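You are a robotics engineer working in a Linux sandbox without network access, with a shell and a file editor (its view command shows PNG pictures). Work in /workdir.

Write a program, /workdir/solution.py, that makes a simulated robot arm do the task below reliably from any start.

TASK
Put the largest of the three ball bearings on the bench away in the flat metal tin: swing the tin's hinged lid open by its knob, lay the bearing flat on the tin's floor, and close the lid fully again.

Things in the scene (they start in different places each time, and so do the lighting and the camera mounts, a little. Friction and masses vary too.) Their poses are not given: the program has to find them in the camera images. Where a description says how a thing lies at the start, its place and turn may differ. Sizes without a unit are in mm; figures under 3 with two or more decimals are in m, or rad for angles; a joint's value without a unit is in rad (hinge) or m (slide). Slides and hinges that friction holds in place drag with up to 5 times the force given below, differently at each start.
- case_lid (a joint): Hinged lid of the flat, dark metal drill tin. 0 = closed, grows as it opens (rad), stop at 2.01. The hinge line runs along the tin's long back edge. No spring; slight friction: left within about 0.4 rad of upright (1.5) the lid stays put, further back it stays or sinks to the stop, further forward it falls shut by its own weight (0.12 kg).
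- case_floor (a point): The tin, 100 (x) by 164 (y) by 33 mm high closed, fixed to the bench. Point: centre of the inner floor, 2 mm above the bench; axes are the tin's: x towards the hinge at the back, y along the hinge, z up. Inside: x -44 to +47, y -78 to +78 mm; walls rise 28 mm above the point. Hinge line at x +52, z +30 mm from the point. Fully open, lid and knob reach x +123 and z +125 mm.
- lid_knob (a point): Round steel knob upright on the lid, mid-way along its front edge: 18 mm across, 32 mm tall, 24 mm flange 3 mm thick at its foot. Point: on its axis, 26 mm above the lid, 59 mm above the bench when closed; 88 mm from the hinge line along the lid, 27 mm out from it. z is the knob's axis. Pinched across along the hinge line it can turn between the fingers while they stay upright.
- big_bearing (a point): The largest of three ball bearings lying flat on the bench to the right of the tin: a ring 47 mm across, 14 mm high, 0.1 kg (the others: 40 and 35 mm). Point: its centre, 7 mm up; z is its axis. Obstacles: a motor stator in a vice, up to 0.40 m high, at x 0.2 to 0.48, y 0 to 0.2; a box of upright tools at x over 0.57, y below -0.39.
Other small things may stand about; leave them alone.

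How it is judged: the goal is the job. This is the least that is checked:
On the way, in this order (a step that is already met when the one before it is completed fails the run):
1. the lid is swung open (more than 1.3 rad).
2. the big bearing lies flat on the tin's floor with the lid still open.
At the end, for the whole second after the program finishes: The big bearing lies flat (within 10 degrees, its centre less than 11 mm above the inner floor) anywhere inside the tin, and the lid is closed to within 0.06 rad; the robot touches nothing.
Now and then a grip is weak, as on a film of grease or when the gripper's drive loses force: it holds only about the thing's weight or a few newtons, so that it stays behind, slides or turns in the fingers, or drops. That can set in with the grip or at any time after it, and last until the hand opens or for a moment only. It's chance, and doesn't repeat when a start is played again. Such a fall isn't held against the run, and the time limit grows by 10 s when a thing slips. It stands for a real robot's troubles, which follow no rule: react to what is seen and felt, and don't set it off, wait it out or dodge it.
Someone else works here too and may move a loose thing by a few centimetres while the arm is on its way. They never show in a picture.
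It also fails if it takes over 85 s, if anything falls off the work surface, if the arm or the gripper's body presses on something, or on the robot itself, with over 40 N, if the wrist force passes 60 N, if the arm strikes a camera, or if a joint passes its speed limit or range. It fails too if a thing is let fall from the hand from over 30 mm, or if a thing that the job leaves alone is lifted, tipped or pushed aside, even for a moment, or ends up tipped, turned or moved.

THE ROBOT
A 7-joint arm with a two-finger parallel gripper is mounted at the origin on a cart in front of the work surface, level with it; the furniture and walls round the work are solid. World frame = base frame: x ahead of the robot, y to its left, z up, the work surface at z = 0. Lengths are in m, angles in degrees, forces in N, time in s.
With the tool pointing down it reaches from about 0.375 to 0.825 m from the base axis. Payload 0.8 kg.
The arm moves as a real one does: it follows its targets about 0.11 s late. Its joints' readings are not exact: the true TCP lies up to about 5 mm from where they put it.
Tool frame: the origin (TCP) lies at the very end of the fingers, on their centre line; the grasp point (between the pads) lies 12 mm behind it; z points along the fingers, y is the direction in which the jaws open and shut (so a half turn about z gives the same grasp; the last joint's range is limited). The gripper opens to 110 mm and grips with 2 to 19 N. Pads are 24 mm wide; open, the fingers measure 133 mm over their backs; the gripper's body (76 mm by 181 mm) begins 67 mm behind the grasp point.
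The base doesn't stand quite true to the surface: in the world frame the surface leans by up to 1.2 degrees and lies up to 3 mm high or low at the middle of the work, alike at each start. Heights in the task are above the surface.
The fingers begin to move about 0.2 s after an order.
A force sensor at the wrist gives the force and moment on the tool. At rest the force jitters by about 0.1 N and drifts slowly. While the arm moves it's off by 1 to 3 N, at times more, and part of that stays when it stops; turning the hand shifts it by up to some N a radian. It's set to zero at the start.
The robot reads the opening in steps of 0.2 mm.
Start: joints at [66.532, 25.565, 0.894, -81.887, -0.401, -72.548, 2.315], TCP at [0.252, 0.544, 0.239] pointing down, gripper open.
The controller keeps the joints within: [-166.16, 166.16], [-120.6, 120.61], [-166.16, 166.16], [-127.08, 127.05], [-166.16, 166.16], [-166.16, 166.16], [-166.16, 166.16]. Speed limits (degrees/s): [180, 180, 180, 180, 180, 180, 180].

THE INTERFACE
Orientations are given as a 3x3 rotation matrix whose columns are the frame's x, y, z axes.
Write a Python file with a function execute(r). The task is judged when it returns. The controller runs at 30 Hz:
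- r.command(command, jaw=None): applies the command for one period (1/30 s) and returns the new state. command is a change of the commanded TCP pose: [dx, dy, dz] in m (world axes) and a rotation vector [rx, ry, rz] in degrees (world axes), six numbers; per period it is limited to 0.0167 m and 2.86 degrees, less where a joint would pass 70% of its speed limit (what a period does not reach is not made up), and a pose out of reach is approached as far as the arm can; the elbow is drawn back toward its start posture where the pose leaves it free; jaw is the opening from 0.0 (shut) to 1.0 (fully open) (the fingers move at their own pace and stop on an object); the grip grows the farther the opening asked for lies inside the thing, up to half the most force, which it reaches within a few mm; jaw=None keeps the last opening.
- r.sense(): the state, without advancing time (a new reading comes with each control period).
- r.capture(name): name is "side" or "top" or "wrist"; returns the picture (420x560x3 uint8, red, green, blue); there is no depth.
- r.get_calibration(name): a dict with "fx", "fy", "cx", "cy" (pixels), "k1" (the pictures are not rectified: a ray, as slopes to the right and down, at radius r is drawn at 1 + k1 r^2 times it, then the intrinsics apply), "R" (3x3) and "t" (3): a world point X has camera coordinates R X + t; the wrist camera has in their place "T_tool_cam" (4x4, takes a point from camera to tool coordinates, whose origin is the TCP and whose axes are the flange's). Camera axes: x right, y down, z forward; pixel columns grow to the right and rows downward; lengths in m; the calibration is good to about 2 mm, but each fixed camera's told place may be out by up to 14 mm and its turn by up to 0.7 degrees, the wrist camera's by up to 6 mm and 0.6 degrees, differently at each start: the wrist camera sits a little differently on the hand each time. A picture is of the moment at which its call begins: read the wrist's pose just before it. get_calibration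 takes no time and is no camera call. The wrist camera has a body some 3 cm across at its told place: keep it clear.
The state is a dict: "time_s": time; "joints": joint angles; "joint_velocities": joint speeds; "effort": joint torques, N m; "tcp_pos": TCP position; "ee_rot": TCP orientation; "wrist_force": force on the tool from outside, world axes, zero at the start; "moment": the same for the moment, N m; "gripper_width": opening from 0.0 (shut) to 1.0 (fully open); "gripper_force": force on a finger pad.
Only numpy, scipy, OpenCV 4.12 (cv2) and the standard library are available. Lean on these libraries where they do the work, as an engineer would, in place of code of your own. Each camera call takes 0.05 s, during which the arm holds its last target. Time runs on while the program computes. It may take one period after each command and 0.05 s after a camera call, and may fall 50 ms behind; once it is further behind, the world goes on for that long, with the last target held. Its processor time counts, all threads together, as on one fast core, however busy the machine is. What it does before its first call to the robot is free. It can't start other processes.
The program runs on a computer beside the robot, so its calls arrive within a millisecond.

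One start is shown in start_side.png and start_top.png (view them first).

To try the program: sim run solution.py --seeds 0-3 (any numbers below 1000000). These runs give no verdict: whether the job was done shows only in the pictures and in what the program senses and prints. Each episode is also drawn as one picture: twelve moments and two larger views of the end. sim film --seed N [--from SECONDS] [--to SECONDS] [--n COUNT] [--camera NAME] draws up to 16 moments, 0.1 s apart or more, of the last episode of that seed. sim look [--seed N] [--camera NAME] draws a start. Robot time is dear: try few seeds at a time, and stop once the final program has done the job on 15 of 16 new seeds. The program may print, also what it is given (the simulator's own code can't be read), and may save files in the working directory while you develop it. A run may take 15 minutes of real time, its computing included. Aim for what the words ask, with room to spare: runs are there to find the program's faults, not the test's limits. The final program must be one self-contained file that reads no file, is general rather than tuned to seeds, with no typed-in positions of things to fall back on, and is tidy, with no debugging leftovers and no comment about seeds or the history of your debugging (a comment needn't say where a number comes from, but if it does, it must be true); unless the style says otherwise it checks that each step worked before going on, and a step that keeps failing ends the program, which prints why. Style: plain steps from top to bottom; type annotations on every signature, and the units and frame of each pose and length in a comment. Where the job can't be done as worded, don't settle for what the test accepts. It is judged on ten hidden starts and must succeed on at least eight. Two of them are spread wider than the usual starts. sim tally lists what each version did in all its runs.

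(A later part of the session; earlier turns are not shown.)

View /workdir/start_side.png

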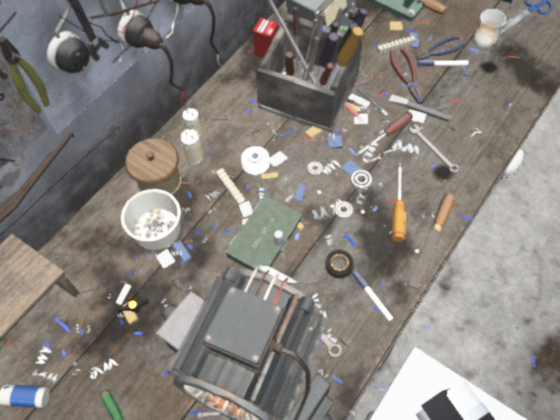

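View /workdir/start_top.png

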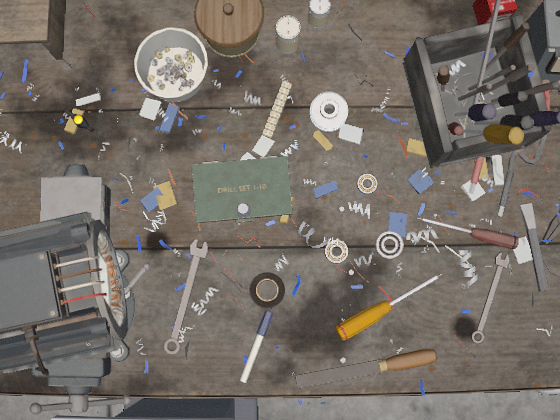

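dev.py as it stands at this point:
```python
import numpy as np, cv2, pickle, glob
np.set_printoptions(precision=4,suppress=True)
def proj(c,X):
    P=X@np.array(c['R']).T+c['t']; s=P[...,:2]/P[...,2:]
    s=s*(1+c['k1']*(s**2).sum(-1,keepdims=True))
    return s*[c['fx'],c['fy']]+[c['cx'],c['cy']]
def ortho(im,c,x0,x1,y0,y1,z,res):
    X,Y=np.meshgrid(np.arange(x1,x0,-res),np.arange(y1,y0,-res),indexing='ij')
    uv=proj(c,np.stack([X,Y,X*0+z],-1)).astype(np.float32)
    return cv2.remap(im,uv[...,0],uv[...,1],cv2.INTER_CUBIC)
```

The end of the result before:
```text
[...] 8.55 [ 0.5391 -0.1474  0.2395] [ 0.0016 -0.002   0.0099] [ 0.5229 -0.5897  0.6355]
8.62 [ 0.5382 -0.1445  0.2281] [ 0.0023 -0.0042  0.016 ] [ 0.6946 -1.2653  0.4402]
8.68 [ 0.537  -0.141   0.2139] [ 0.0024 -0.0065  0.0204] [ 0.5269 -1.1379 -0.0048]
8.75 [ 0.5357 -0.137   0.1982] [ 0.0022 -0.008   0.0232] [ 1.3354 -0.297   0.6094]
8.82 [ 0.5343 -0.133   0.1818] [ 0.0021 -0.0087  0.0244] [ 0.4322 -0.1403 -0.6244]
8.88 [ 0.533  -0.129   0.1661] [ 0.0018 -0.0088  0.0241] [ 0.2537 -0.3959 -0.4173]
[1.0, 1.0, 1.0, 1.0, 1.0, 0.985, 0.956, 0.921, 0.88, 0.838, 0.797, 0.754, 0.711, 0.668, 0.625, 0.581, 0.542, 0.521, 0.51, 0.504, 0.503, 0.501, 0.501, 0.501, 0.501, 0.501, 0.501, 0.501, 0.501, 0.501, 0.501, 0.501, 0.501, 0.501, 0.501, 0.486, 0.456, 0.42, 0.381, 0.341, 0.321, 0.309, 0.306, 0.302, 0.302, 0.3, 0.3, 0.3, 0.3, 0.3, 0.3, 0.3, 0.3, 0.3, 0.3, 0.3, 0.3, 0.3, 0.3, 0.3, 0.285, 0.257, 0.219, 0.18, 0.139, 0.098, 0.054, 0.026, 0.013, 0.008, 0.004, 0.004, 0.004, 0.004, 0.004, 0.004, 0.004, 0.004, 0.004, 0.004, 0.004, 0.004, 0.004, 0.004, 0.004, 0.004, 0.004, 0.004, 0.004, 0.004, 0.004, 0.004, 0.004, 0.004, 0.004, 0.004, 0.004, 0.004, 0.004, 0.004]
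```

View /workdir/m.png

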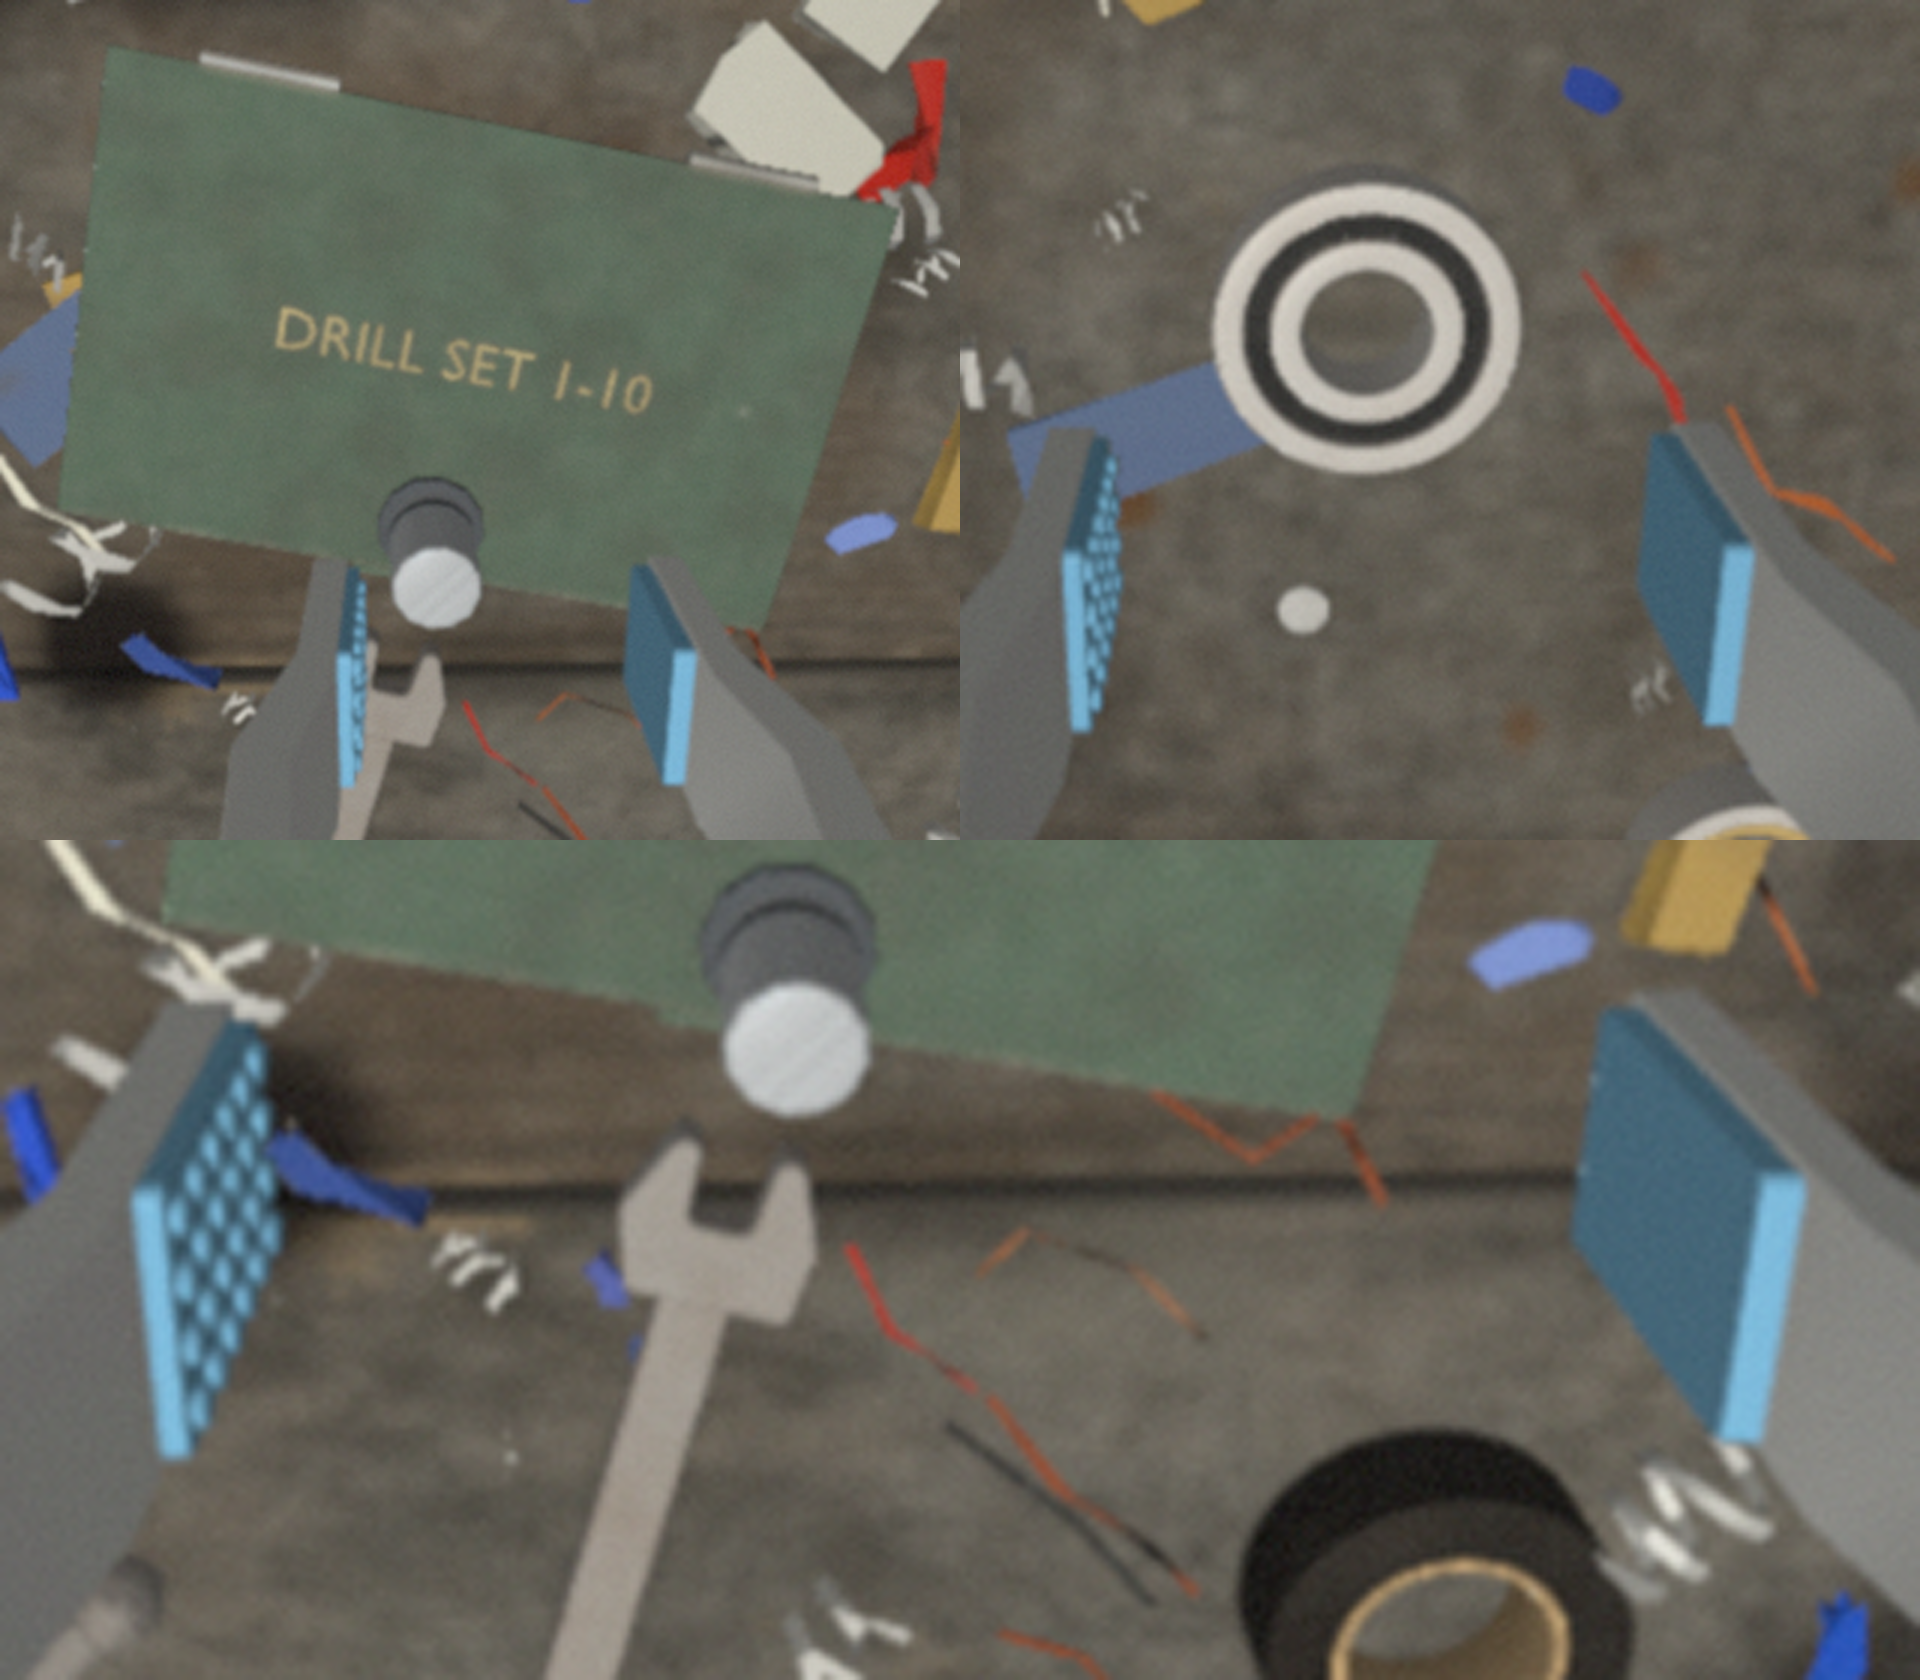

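```bash
cd /workdir; cat > a1.py <<'E'
from dev import *
from scipy.optimize import least_squares
d=pickle.load(open('data/survey.pkl','rb'))
S=d['shots']; c=d['wrist_c']; T=np.array(c['T_tool_cam'])
def ray(uv):
    s=(np.array(uv)-[c['cx'],c['cy']])/[c['fx'],c['fy']]; u=s.copy()
    for i in range(5): u=s/(1+c['k1']*(u**2).sum(-1,keepdims=True))
    return np.concatenate([u,np.ones(u.shape[:-1]+(1,))],-1)
rows=[]
for s,im in S:
    f=im.astype(float); 
    b=np.minimum(f[...,2],255)*((f[...,2]-f[...,0])>50); b[:240]=0;b[345:]=0
    top=np.percentile(b[b>0],97)
    m=(b>0.8*top).astype(np.uint8); m=cv2.morphologyEx(m,cv2.MORPH_OPEN,np.ones((5,3),np.uint8))
    n,l,st,ce=cv2.connectedComponentsWithStats(m)
    o=[i for i in range(1,n) if st[i,4]>80]; o.sort(key=lambda i:ce[i,0])
    print(round(s['gripper_width'],3),top,[(ce[i],st[i,2:]) for i in o], im[int(ce[o[0],1]),int(ce[o[0],0])])
    if len(o)==2: rows.append((s['gripper_width']*.11,ray(ce[o])))
def f(p):
    out=[]
    for w,r in rows:
        P=np.array([[p[0],p[1]-w/2-p[3],p[2]],[p[0],p[1]+w/2+p[3],p[2]]]); Pc=(P-T[:3,3])@T[:3,:3]
        out.append((Pc[:,:2]/Pc[:,2:]-r[:,:2]).ravel()*334)
    return np.concatenate(out)
r=least_squares(f,[0,0,-.024,.0015]);print(r.x*1000,r.fun)
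E
python3 a1.py
```

```text
1.0 224.0 [(array([186.3969, 310.4278]), array([  8,  44, 194], dtype=int32)), (array([453.3094, 307.671 ]), array([ 13,  44, 307], dtype=int32))] [128 191 223]
1.0 229.0 [(array([186.3518, 310.0553]), array([  8,  43, 199], dtype=int32)), (array([453.4413, 307.3937]), array([ 14,  44, 315], dtype=int32))] [133 198 228]
1.0 221.0 [(array([186.3455, 310.2094]), array([  8,  43, 191], dtype=int32)), (array([414.4455, 248.2455]), array([ 16,  10, 110], dtype=int32)), (array([453.3268, 307.634 ]), array([ 13,  44, 306], dtype=int32))] [126 189 221]
0.501 221.0 [(array([252.0279, 309.1256]), array([  8,  44, 215], dtype=int32)), (array([389.0609, 308.5865]), array([ 11,  44, 312], dtype=int32)), (array([414.4727, 248.2364]), array([ 16,  10, 110], dtype=int32))] [128 188 221]
0.3 222.0 [(array([278.6604, 308.8358]), array([  7,  44, 268], dtype=int32)), (array([363.3067, 308.8033]), array([ 10,  43, 300], dtype=int32)), (array([414.4495, 248.211 ]), array([ 16,  10, 109], dtype=int32))] [127 188 221]
0.004 222.0 [(array([322.5684, 308.188 ]), array([ 14,  44, 468], dtype=int32)), (array([414.4182, 248.2545]), array([ 16,  10, 110], dtype=int32))] [121 180 211]
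0.004 220.0 [(array([322.5889, 308.2141]), array([ 14,  44, 467], dtype=int32))] [119 177 205]
0.004 226.0 [(array([322.5117, 308.3284]), array([ 14,  44, 469], dtype=int32))] [125 183 217]
0.399 217.0 [(array([265.5168, 308.4748]), array([  7,  44, 238], dtype=int32)), (array([376.2829, 308.3947]), array([ 10,  44, 304], dtype=int32)), (array([436.6774, 247.    ]), array([ 19,  12, 155], dtype=int32))] [124 185 215]
0.6 224.0 [(array([238.7854, 309.0878]), array([  7,  43, 205], dtype=int32)), (array([401.9135, 308.2628]), array([ 11,  44, 312], dtype=int32))] [130 195 225]
0.6 214.0 [(array([150.9196, 284.5089]), array([ 15,  10, 112], dtype=int32)), (array([238.6354, 309.4271]), array([  6,  43, 192], dtype=int32)), (array([401.9379, 308.2582]), array([ 11,  44, 306], dtype=int32))] [122 143 199]
0.6 209.0 [(array([120.1228, 333.8363]), array([ 19,  13, 171], dtype=int32)), (array([238.6425, 309.3264]), array([  6,  43, 193], dtype=int32)), (array([401.9183, 308.2288]), array([ 11,  44, 306], dtype=int32))] [118 138 193]
[-35.5565  16.8025  26.1004  24.8861] [ 15.9728  -9.2703   8.4497  -6.803   16.0169  -8.8947   8.3173  -6.5232
 -31.1943  -6.8371 -41.4087  53.2239  -0.7965  -7.7671  24.6427  -7.1259]
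```

```bash
cd /workdir; for s in $(seq 24 79); do p=$(sim look --seed $s --camera top | awk '{print $2}'); mv $p looks/top_$s.png; done
cat > a2.py <<'E'
from dev import *
import time
d=pickle.load(open('data/survey.pkl','rb')); c=d['top_c']
def green(im):
    f=cv2.GaussianBlur(im,(0,0),0.7).astype(np.float32)+8
    return (f[...,1]-np.maximum(f[...,0],f[...,2]))/f[...,1]
def ring(res):
    n=int(.027/res); g=np.arange(-n*4-1.5,n*4+2)*res/4
    g=(np.arange((2*n+1)*4)-((2*n+1)*4-1)/2)*res/4
    r=np.hypot(*np.meshgrid(g,g))*1000
    t=np.where(r<10,0,np.where(r<14.7,1,np.where(r<19.2,-.2,np.where(r<23.5,1,0)))).astype(np.float32)
    return cv2.GaussianBlur(cv2.resize(t,(2*n+1,)*2,interpolation=cv2.INTER_AREA),(0,0),.7),n
out=[]
for s in range(80):
    im=cv2.imread(f'looks/top_{s}.png')[...,::-1].copy()
    t0=time.time()
    res=.003
    g=np.clip(ortho(green(im),c,.3,.8,-.5,.15,.033,res),-.05,.15)
    best=[]
    for yaw in range(-40,41,3):
        t=np.zeros((71,71),np.float32);m=t.copy()
        for img,sz in ((t,(.164,.1)),(m,(.184,.12))):
            cv2.fillConvexPoly(img,np.round(cv2.boxPoints(((35,35),(sz[0]/res,sz[1]/res),-yaw))*16).astype(np.int32),1,shift=4)
        k=t/t.sum()-(m-t)/(m-t).sum()
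        sc=cv2.filter2D(g,-1,k); _,v,_,l=cv2.minMaxLoc(sc); best.append((v,yaw,.8-l[1]*res,.15-l[0]*res))
    b=max(best)
    res=.001
    o=ortho(im.min(2).astype(np.float32),c,.3,.75,-.6,-.1,.014,res); t,n=ring(res)
    sc=cv2.matchTemplate(o,t,cv2.TM_CCOEFF_NORMED); _,v,_,l=cv2.minMaxLoc(sc); cv2.circle(sc,l,30,0,-1)
    print(s,np.array(b),'knob',np.array([b[2]-.036*np.cos(np.radians(b[1])),b[3]-.036*np.sin(np.radians(b[1]))]),np.array([v,sc.max(),.75-(l[1]+n)*res,-.1-(l[0]+n)*res]),round(time.time()-t0,2))
E
python3 a2.py
python3 -c "
from dev import *
d=pickle.load(open('data/survey.pkl','rb'))
S=d['shots']
cv2.imwrite('m.png',np.hstack([cv2.resize(S[i][1][120:420,0:260],None,fx=3,fy=3,interpolation=cv2.INTER_CUBIC) for i in (0,1)])[...,::-1])"
```

View /workdir/m.png

```text
0 [  0.1046 -13.       0.548   -0.12  ] knob [ 0.5129 -0.1119] [ 0.9168  0.38    0.572  -0.359 ] 0.08
1 [ 0.1427 11.      0.611  -0.042 ] knob [ 0.5757 -0.0489] [ 0.929  0.381  0.487 -0.218] 0.07
2 [ 0.115 -7.     0.566 -0.111] knob [ 0.5303 -0.1066] [ 0.8611  0.3695  0.555  -0.283 ] 0.07
3 [ 0.0978  2.      0.587  -0.108 ] knob [ 0.551  -0.1093] [ 0.8957  0.3862  0.568  -0.389 ] 0.07
4 [ 0.1146 -7.      0.56   -0.042 ] knob [ 0.5243 -0.0376] [ 0.8162  0.34    0.429  -0.322 ] 0.07
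5 [ 0.1009 -4.      0.611  -0.06  ] knob [ 0.5751 -0.0575] [ 0.7274  0.3503  0.481  -0.278 ] 0.07
6 [ 0.1087 -4.      0.587  -0.057 ] knob [ 0.5511 -0.0545] [ 0.8164  0.3506  0.558  -0.32  ] 0.07
7 [ 0.1146 -7.      0.578  -0.18  ] knob [ 0.5423 -0.1756] [ 0.8731  0.3345  0.476  -0.387 ] 0.07
8 [ 0.0984  8.      0.557  -0.159 ] knob [ 0.5214 -0.164 ] [ 0.7155  0.38    0.524  -0.348 ] 0.07
9 [ 0.1084  5.      0.596  -0.093 ] knob [ 0.5601 -0.0961] [ 0.8912  0.3453  0.521  -0.216 ] 0.07
10 [ 0.1089 -7.      0.506  -0.219 ] knob [ 0.4703 -0.2146] [ 0.8843  0.3942  0.557  -0.389 ] 0.07
11 [  0.12  -13.      0.539  -0.234] knob [ 0.5039 -0.2259] [ 0.9023  0.385   0.459  -0.419 ] 0.07
12 [  0.119 -10.      0.596  -0.045] knob [ 0.5605 -0.0387] [ 0.8936  0.357   0.549  -0.222 ] 0.07
13 [ 0.1127 -4.      0.608  -0.099 ] knob [ 0.5721 -0.0965] [ 0.8832  0.353   0.572  -0.316 ] 0.07
14 [ 0.1128  8.      0.602  -0.051 ] knob [ 0.5664 -0.056 ] [ 0.9129  0.3753  0.593  -0.278 ] 0.07
15 [  0.1046 -10.       0.566   -0.114 ] knob [ 0.5305 -0.1077] [ 0.9158  0.3343  0.539  -0.266 ] 0.07
16 [ 0.1086 -4.      0.575  -0.114 ] knob [ 0.5391 -0.1115] [ 0.8593  0.3629  0.41   -0.327 ] 0.07
17 [ 0.104 -1.     0.578 -0.084] knob [ 0.542  -0.0834] [ 0.902   0.3643  0.474  -0.402 ] 0.07
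18 [  0.0987 -10.       0.518   -0.225 ] knob [ 0.4825 -0.2187] [ 0.8609  0.3946  0.489  -0.381 ] 0.07
19 [  0.0982 -10.       0.548   -0.126 ] knob [ 0.5125 -0.1197] [ 0.8344  0.3816  0.508  -0.306 ] 0.07
20 [ 0.1035  2.      0.575  -0.105 ] knob [ 0.539  -0.1063] [ 0.8944  0.3595  0.582  -0.353 ] 0.07
21 [  0.1095 -10.       0.596   -0.036 ] knob [ 0.5605 -0.0297] [ 0.7486  0.3544  0.516  -0.37  ] 0.07
22 [ 0.1049  2.      0.542  -0.117 ] knob [ 0.506  -0.1183] [ 0.8889  0.3473  0.556  -0.402 ] 0.07
23 [  0.0775 -10.       0.569   -0.096 ] knob [ 0.5335 -0.0897] [ 0.8284  0.3681  0.497  -0.373 ] 0.07
24 [ 0.1167 -1.      0.572  -0.168 ] knob [ 0.536  -0.1674] [ 0.8653  0.3323  0.559  -0.313 ] 0.07
25 [ 0.0986 -4.      0.581  -0.117 ] knob [ 0.5451 -0.1145] [ 0.7547  0.3794  0.556  -0.37  ] 0.07
26 [ 0.1058  5.      0.545  -0.198 ] knob [ 0.5091 -0.2011] [ 0.8855  0.335   0.57   -0.344 ] 0.07
27 [ 0.1088 -4.      0.569  -0.195 ] knob [ 0.5331 -0.1925] [ 0.8636  0.3749  0.557  -0.413 ] 0.07
28 [  0.1142 -10.       0.542   -0.192 ] knob [ 0.5065 -0.1857] [ 0.9256  0.3632  0.477  -0.396 ] 0.07
29 [ 0.1202 -7.      0.533  -0.171 ] knob [ 0.4973 -0.1666] [ 0.9145  0.3798  0.547  -0.39  ] 0.07
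30 [ 0.1072  2.      0.506  -0.216 ] knob [ 0.47   -0.2173] [ 0.8671  0.387   0.445  -0.412 ] 0.07
31 [ 0.101 -1.     0.572 -0.15 ] knob [ 0.536  -0.1494] [ 0.8584  0.374   0.59   -0.382 ] 0.07
32 [ 0.1109 -4.      0.596  -0.078 ] knob [ 0.5601 -0.0755] [ 0.7462  0.3368  0.516  -0.348 ] 0.07
33 [ 0.115 -4.     0.473 -0.234] knob [ 0.4371 -0.2315] [ 0.9243  0.358   0.539  -0.444 ] 0.07
34 [ 0.0901  5.      0.584  -0.165 ] knob [ 0.5481 -0.1681] [ 0.8792  0.3494  0.519  -0.329 ] 0.07
35 [ 0.0869 11.      0.512  -0.255 ] knob [ 0.4767 -0.2619] [ 0.8269  0.3661  0.518  -0.388 ] 0.07
36 [ 0.1017 -1.      0.527  -0.171 ] knob [ 0.491  -0.1704] [ 0.8735  0.3537  0.551  -0.308 ] 0.07
37 [ 0.1175  2.      0.494  -0.225 ] knob [ 0.458  -0.2263] [ 0.6732  0.3561  0.527  -0.361 ] 0.07
38 [ 0.1134  2.      0.554  -0.219 ] knob [ 0.518  -0.2203] [ 0.9142  0.3446  0.472  -0.418 ] 0.07
39 [ 0.1098 -4.      0.584  -0.063 ] knob [ 0.5481 -0.0605] [ 0.8745  0.3421  0.549  -0.323 ] 0.07
40 [  0.1085 -10.       0.533   -0.225 ] knob [ 0.4975 -0.2187] [ 0.9183  0.349   0.546  -0.424 ] 0.07
41 [ 0.0895  8.      0.578  -0.057 ] knob [ 0.5424 -0.062 ] [ 0.8959  0.4058  0.541  -0.441 ] 0.07
42 [ 0.1142  2.      0.608  -0.096 ] knob [ 0.572  -0.0973] [ 0.7892  0.3523  0.482  -0.381 ] 0.07
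43 [ 0.1012  8.      0.59   -0.099 ] knob [ 0.5544 -0.104 ] [ 0.8841  0.3685  0.564  -0.31  ] 0.07
44 [ 0.1166 11.      0.605  -0.09  ] knob [ 0.5697 -0.0969] [ 0.9286  0.38    0.592  -0.372 ] 0.07
45 [ 0.1104  8.      0.551  -0.06  ] knob [ 0.5154 -0.065 ] [ 0.8339  0.3873  0.483  -0.266 ] 0.07
46 [ 0.1132  2.      0.62   -0.09  ] knob [ 0.584  -0.0913] [ 0.7903  0.3532  0.499  -0.309 ] 0.07
47 [ 0.1167 -7.      0.614  -0.072 ] knob [ 0.5783 -0.0676] [ 0.831   0.3466  0.466  -0.345 ] 0.07
48 [ 0.0913  5.      0.53   -0.216 ] knob [ 0.4941 -0.2191] [ 0.8046  0.3783  0.53   -0.402 ] 0.07
49 [ 0.1051  2.      0.56   -0.168 ] knob [ 0.524  -0.1693] [ 0.8551  0.3676  0.58   -0.319 ] 0.07
50 [ 0.0856  8.      0.575  -0.051 ] knob [ 0.5394 -0.056 ] [ 0.8922  0.3776  0.518  -0.421 ] 0.07
51 [ 0.1033 -7.      0.605  -0.06  ] knob [ 0.5693 -0.0556] [ 0.8337  0.322   0.503  -0.295 ] 0.07
52 [  0.1014 -10.       0.557   -0.186 ] knob [ 0.5215 -0.1797] [ 0.8404  0.3658  0.532  -0.33  ] 0.07
53 [ 0.1067  8.      0.536  -0.171 ] knob [ 0.5004 -0.176 ] [ 0.9012  0.3883  0.436  -0.299 ] 0.07
54 [ 0.1039  2.      0.539  -0.105 ] knob [ 0.503  -0.1063] [ 0.8645  0.3695  0.511  -0.411 ] 0.07
55 [ 0.1108 -4.      0.542  -0.168 ] knob [ 0.5061 -0.1655] [ 0.9024  0.3738  0.406  -0.329 ] 0.07
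56 [ 0.1162  5.      0.572  -0.066 ] knob [ 0.5361 -0.0691] [ 0.7682  0.3901  0.505  -0.36  ] 0.07
57 [ 0.1127 -4.      0.539  -0.129 ] knob [ 0.5031 -0.1265] [ 0.8291  0.3512  0.426  -0.349 ] 0.07
58 [ 0.1118 -7.      0.563  -0.129 ] knob [ 0.5273 -0.1246] [ 0.7837  0.3746  0.549  -0.316 ] 0.07
59 [ 0.1102 -1.      0.599  -0.069 ] knob [ 0.563  -0.0684] [ 0.89    0.3478  0.519  -0.248 ] 0.07
60 [ 0.112 11.     0.557 -0.084] knob [ 0.5217 -0.0909] [ 0.8885  0.3481  0.592  -0.314 ] 0.07
61 [ 0.1234  5.      0.563  -0.069 ] knob [ 0.5271 -0.0721] [ 0.9282  0.328   0.542  -0.285 ] 0.07
62 [ 0.121 -4.     0.602 -0.075] knob [ 0.5661 -0.0725] [ 0.7518  0.3518  0.519  -0.359 ] 0.07
63 [ 0.1071 -1.      0.56   -0.099 ] knob [ 0.524  -0.0984] [ 0.8492  0.3781  0.507  -0.294 ] 0.07
64 [ 0.1205 -4.      0.557  -0.081 ] knob [ 0.5211 -0.0785] [ 0.8135  0.3503  0.516  -0.352 ] 0.07
65 [ 0.1186 -7.      0.593  -0.039 ] knob [ 0.5573 -0.0346] [ 0.9043  0.3813  0.462  -0.411 ] 0.07
66 [ 0.1045  2.      0.617  -0.054 ] knob [ 0.581  -0.0553] [ 0.8771  0.346   0.577  -0.359 ] 0.07
67 [ 0.1029 -4.      0.581  -0.096 ] knob [ 0.5451 -0.0935] [ 0.8603  0.3672  0.48   -0.434 ] 0.07
68 [ 0.1139  2.      0.539  -0.135 ] knob [ 0.503  -0.1363] [ 0.8709  0.3847  0.554  -0.362 ] 0.07
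69 [ 0.1081  5.      0.563  -0.057 ] knob [ 0.5271 -0.0601] [ 0.8967  0.3605  0.468  -0.387 ] 0.07
70 [ 0.1036  8.      0.587  -0.024 ] knob [ 0.5514 -0.029 ] [ 0.8941  0.3587  0.448  -0.384 ] 0.07
71 [ 0.1036  2.      0.59   -0.057 ] knob [ 0.554  -0.0583] [ 0.8738  0.3902  0.627  -0.284 ] 0.07
72 [  0.1035 -10.       0.614   -0.066 ] knob [ 0.5785 -0.0597] [ 0.8952  0.377   0.524  -0.396 ] 0.07
73 [ 0.1139 11.      0.596  -0.051 ] knob [ 0.5607 -0.0579] [ 0.8563  0.3781  0.498  -0.285 ] 0.07
74 [ 0.1162  5.      0.596  -0.054 ] knob [ 0.5601 -0.0571] [ 0.9389  0.3739  0.421  -0.346 ] 0.07
75 [ 0.107  2.     0.548 -0.123] knob [ 0.512  -0.1243] [ 0.832  0.386  0.421 -0.366] 0.07
76 [ 0.1217  5.      0.578  -0.156 ] knob [ 0.5421 -0.1591] [ 0.8903  0.3741  0.562  -0.33  ] 0.07
77 [ 0.1173 -4.      0.563  -0.276 ] knob [ 0.5271 -0.2735] [ 0.8427  0.3776  0.473  -0.4   ] 0.07
78 [ 0.1078  8.      0.533  -0.048 ] knob [ 0.4974 -0.053 ] [ 0.8825  0.3317  0.378  -0.319 ] 0.07
79 [  0.1103 -13.       0.566   -0.063 ] knob [ 0.5309 -0.0549] [ 0.9463  0.3703  0.512  -0.222 ] 0.07
```

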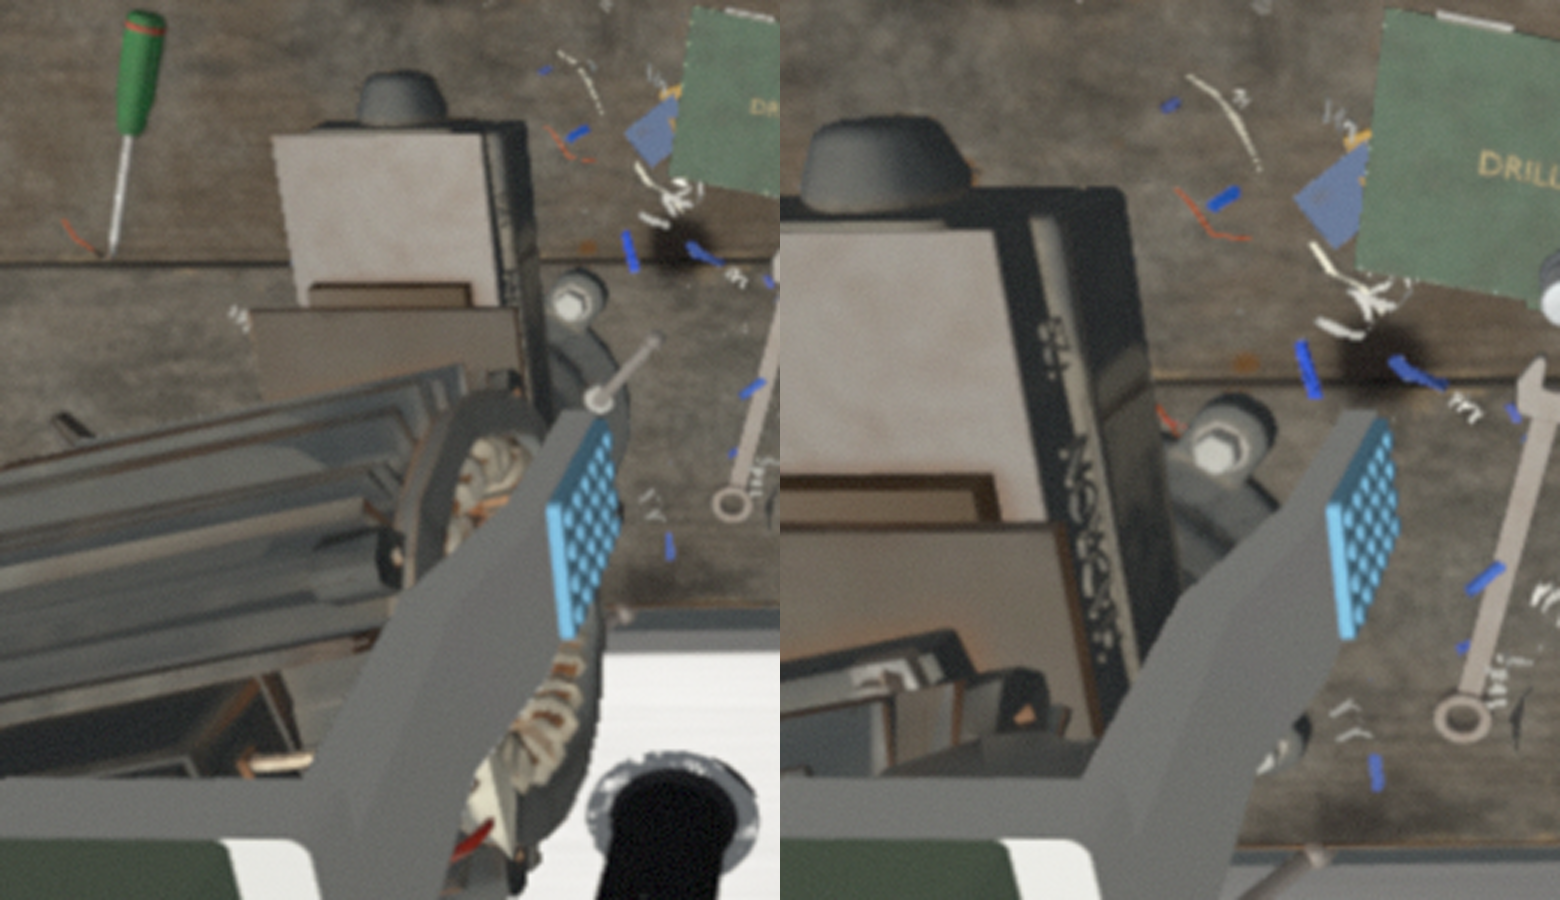

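```bash
cd /workdir; sed -i 's/if st\[i,4\]>80/if st[i,3]>35/' a1.py; cat >> a1.py <<'E'
def tri(obs):
    A=np.zeros((3,3));b=np.zeros(3)
    for i,uv in obs:
        s=S[i][0];o=s['tcp_pos']+s['ee_rot']@T[:3,3];v=s['ee_rot']@T[:3,:3]@ray(uv);v/=np.linalg.norm(v)
        M=np.eye(3)-np.outer(v,v);A+=M;b+=M@o
    return np.linalg.solve(A,b)
print(tri([(0,(160,165.7)),(1,(71,197.3))]),tri([(0,(172.3,222.7)),(1,(93.3,294))]),tri([(0,(173,244)),(1,(88,347))]),tri([(0,(175,161)),(1,(114,183))]))
print('knob',tri([(1,(262,220)),(2,(292.5,264)),(6,(273,247)),(8,(295.3,265.7))]))
print('insulator',tri([(0,(401,73)),(1,(470,47)),(10,(272,15))]))
E
python3 a1.py | tail -5
```

```text
 -0.4683  0.0753 -0.442   0.4999 -0.4755  0.4472  0.0238 -0.1547  0.0256
  0.4826  0.175  -0.4966  0.001   0.4872  0.1677 -0.3952  0.0209  0.517 ]
[0.5444 0.0461 0.1311] [0.4633 0.0295 0.1514] [0.4478 0.0132 0.1969] [0.5371 0.0518 0.0471]
knob [ 0.5055 -0.1126  0.0753]
insulator [ 0.6802 -0.329   0.0235]
```

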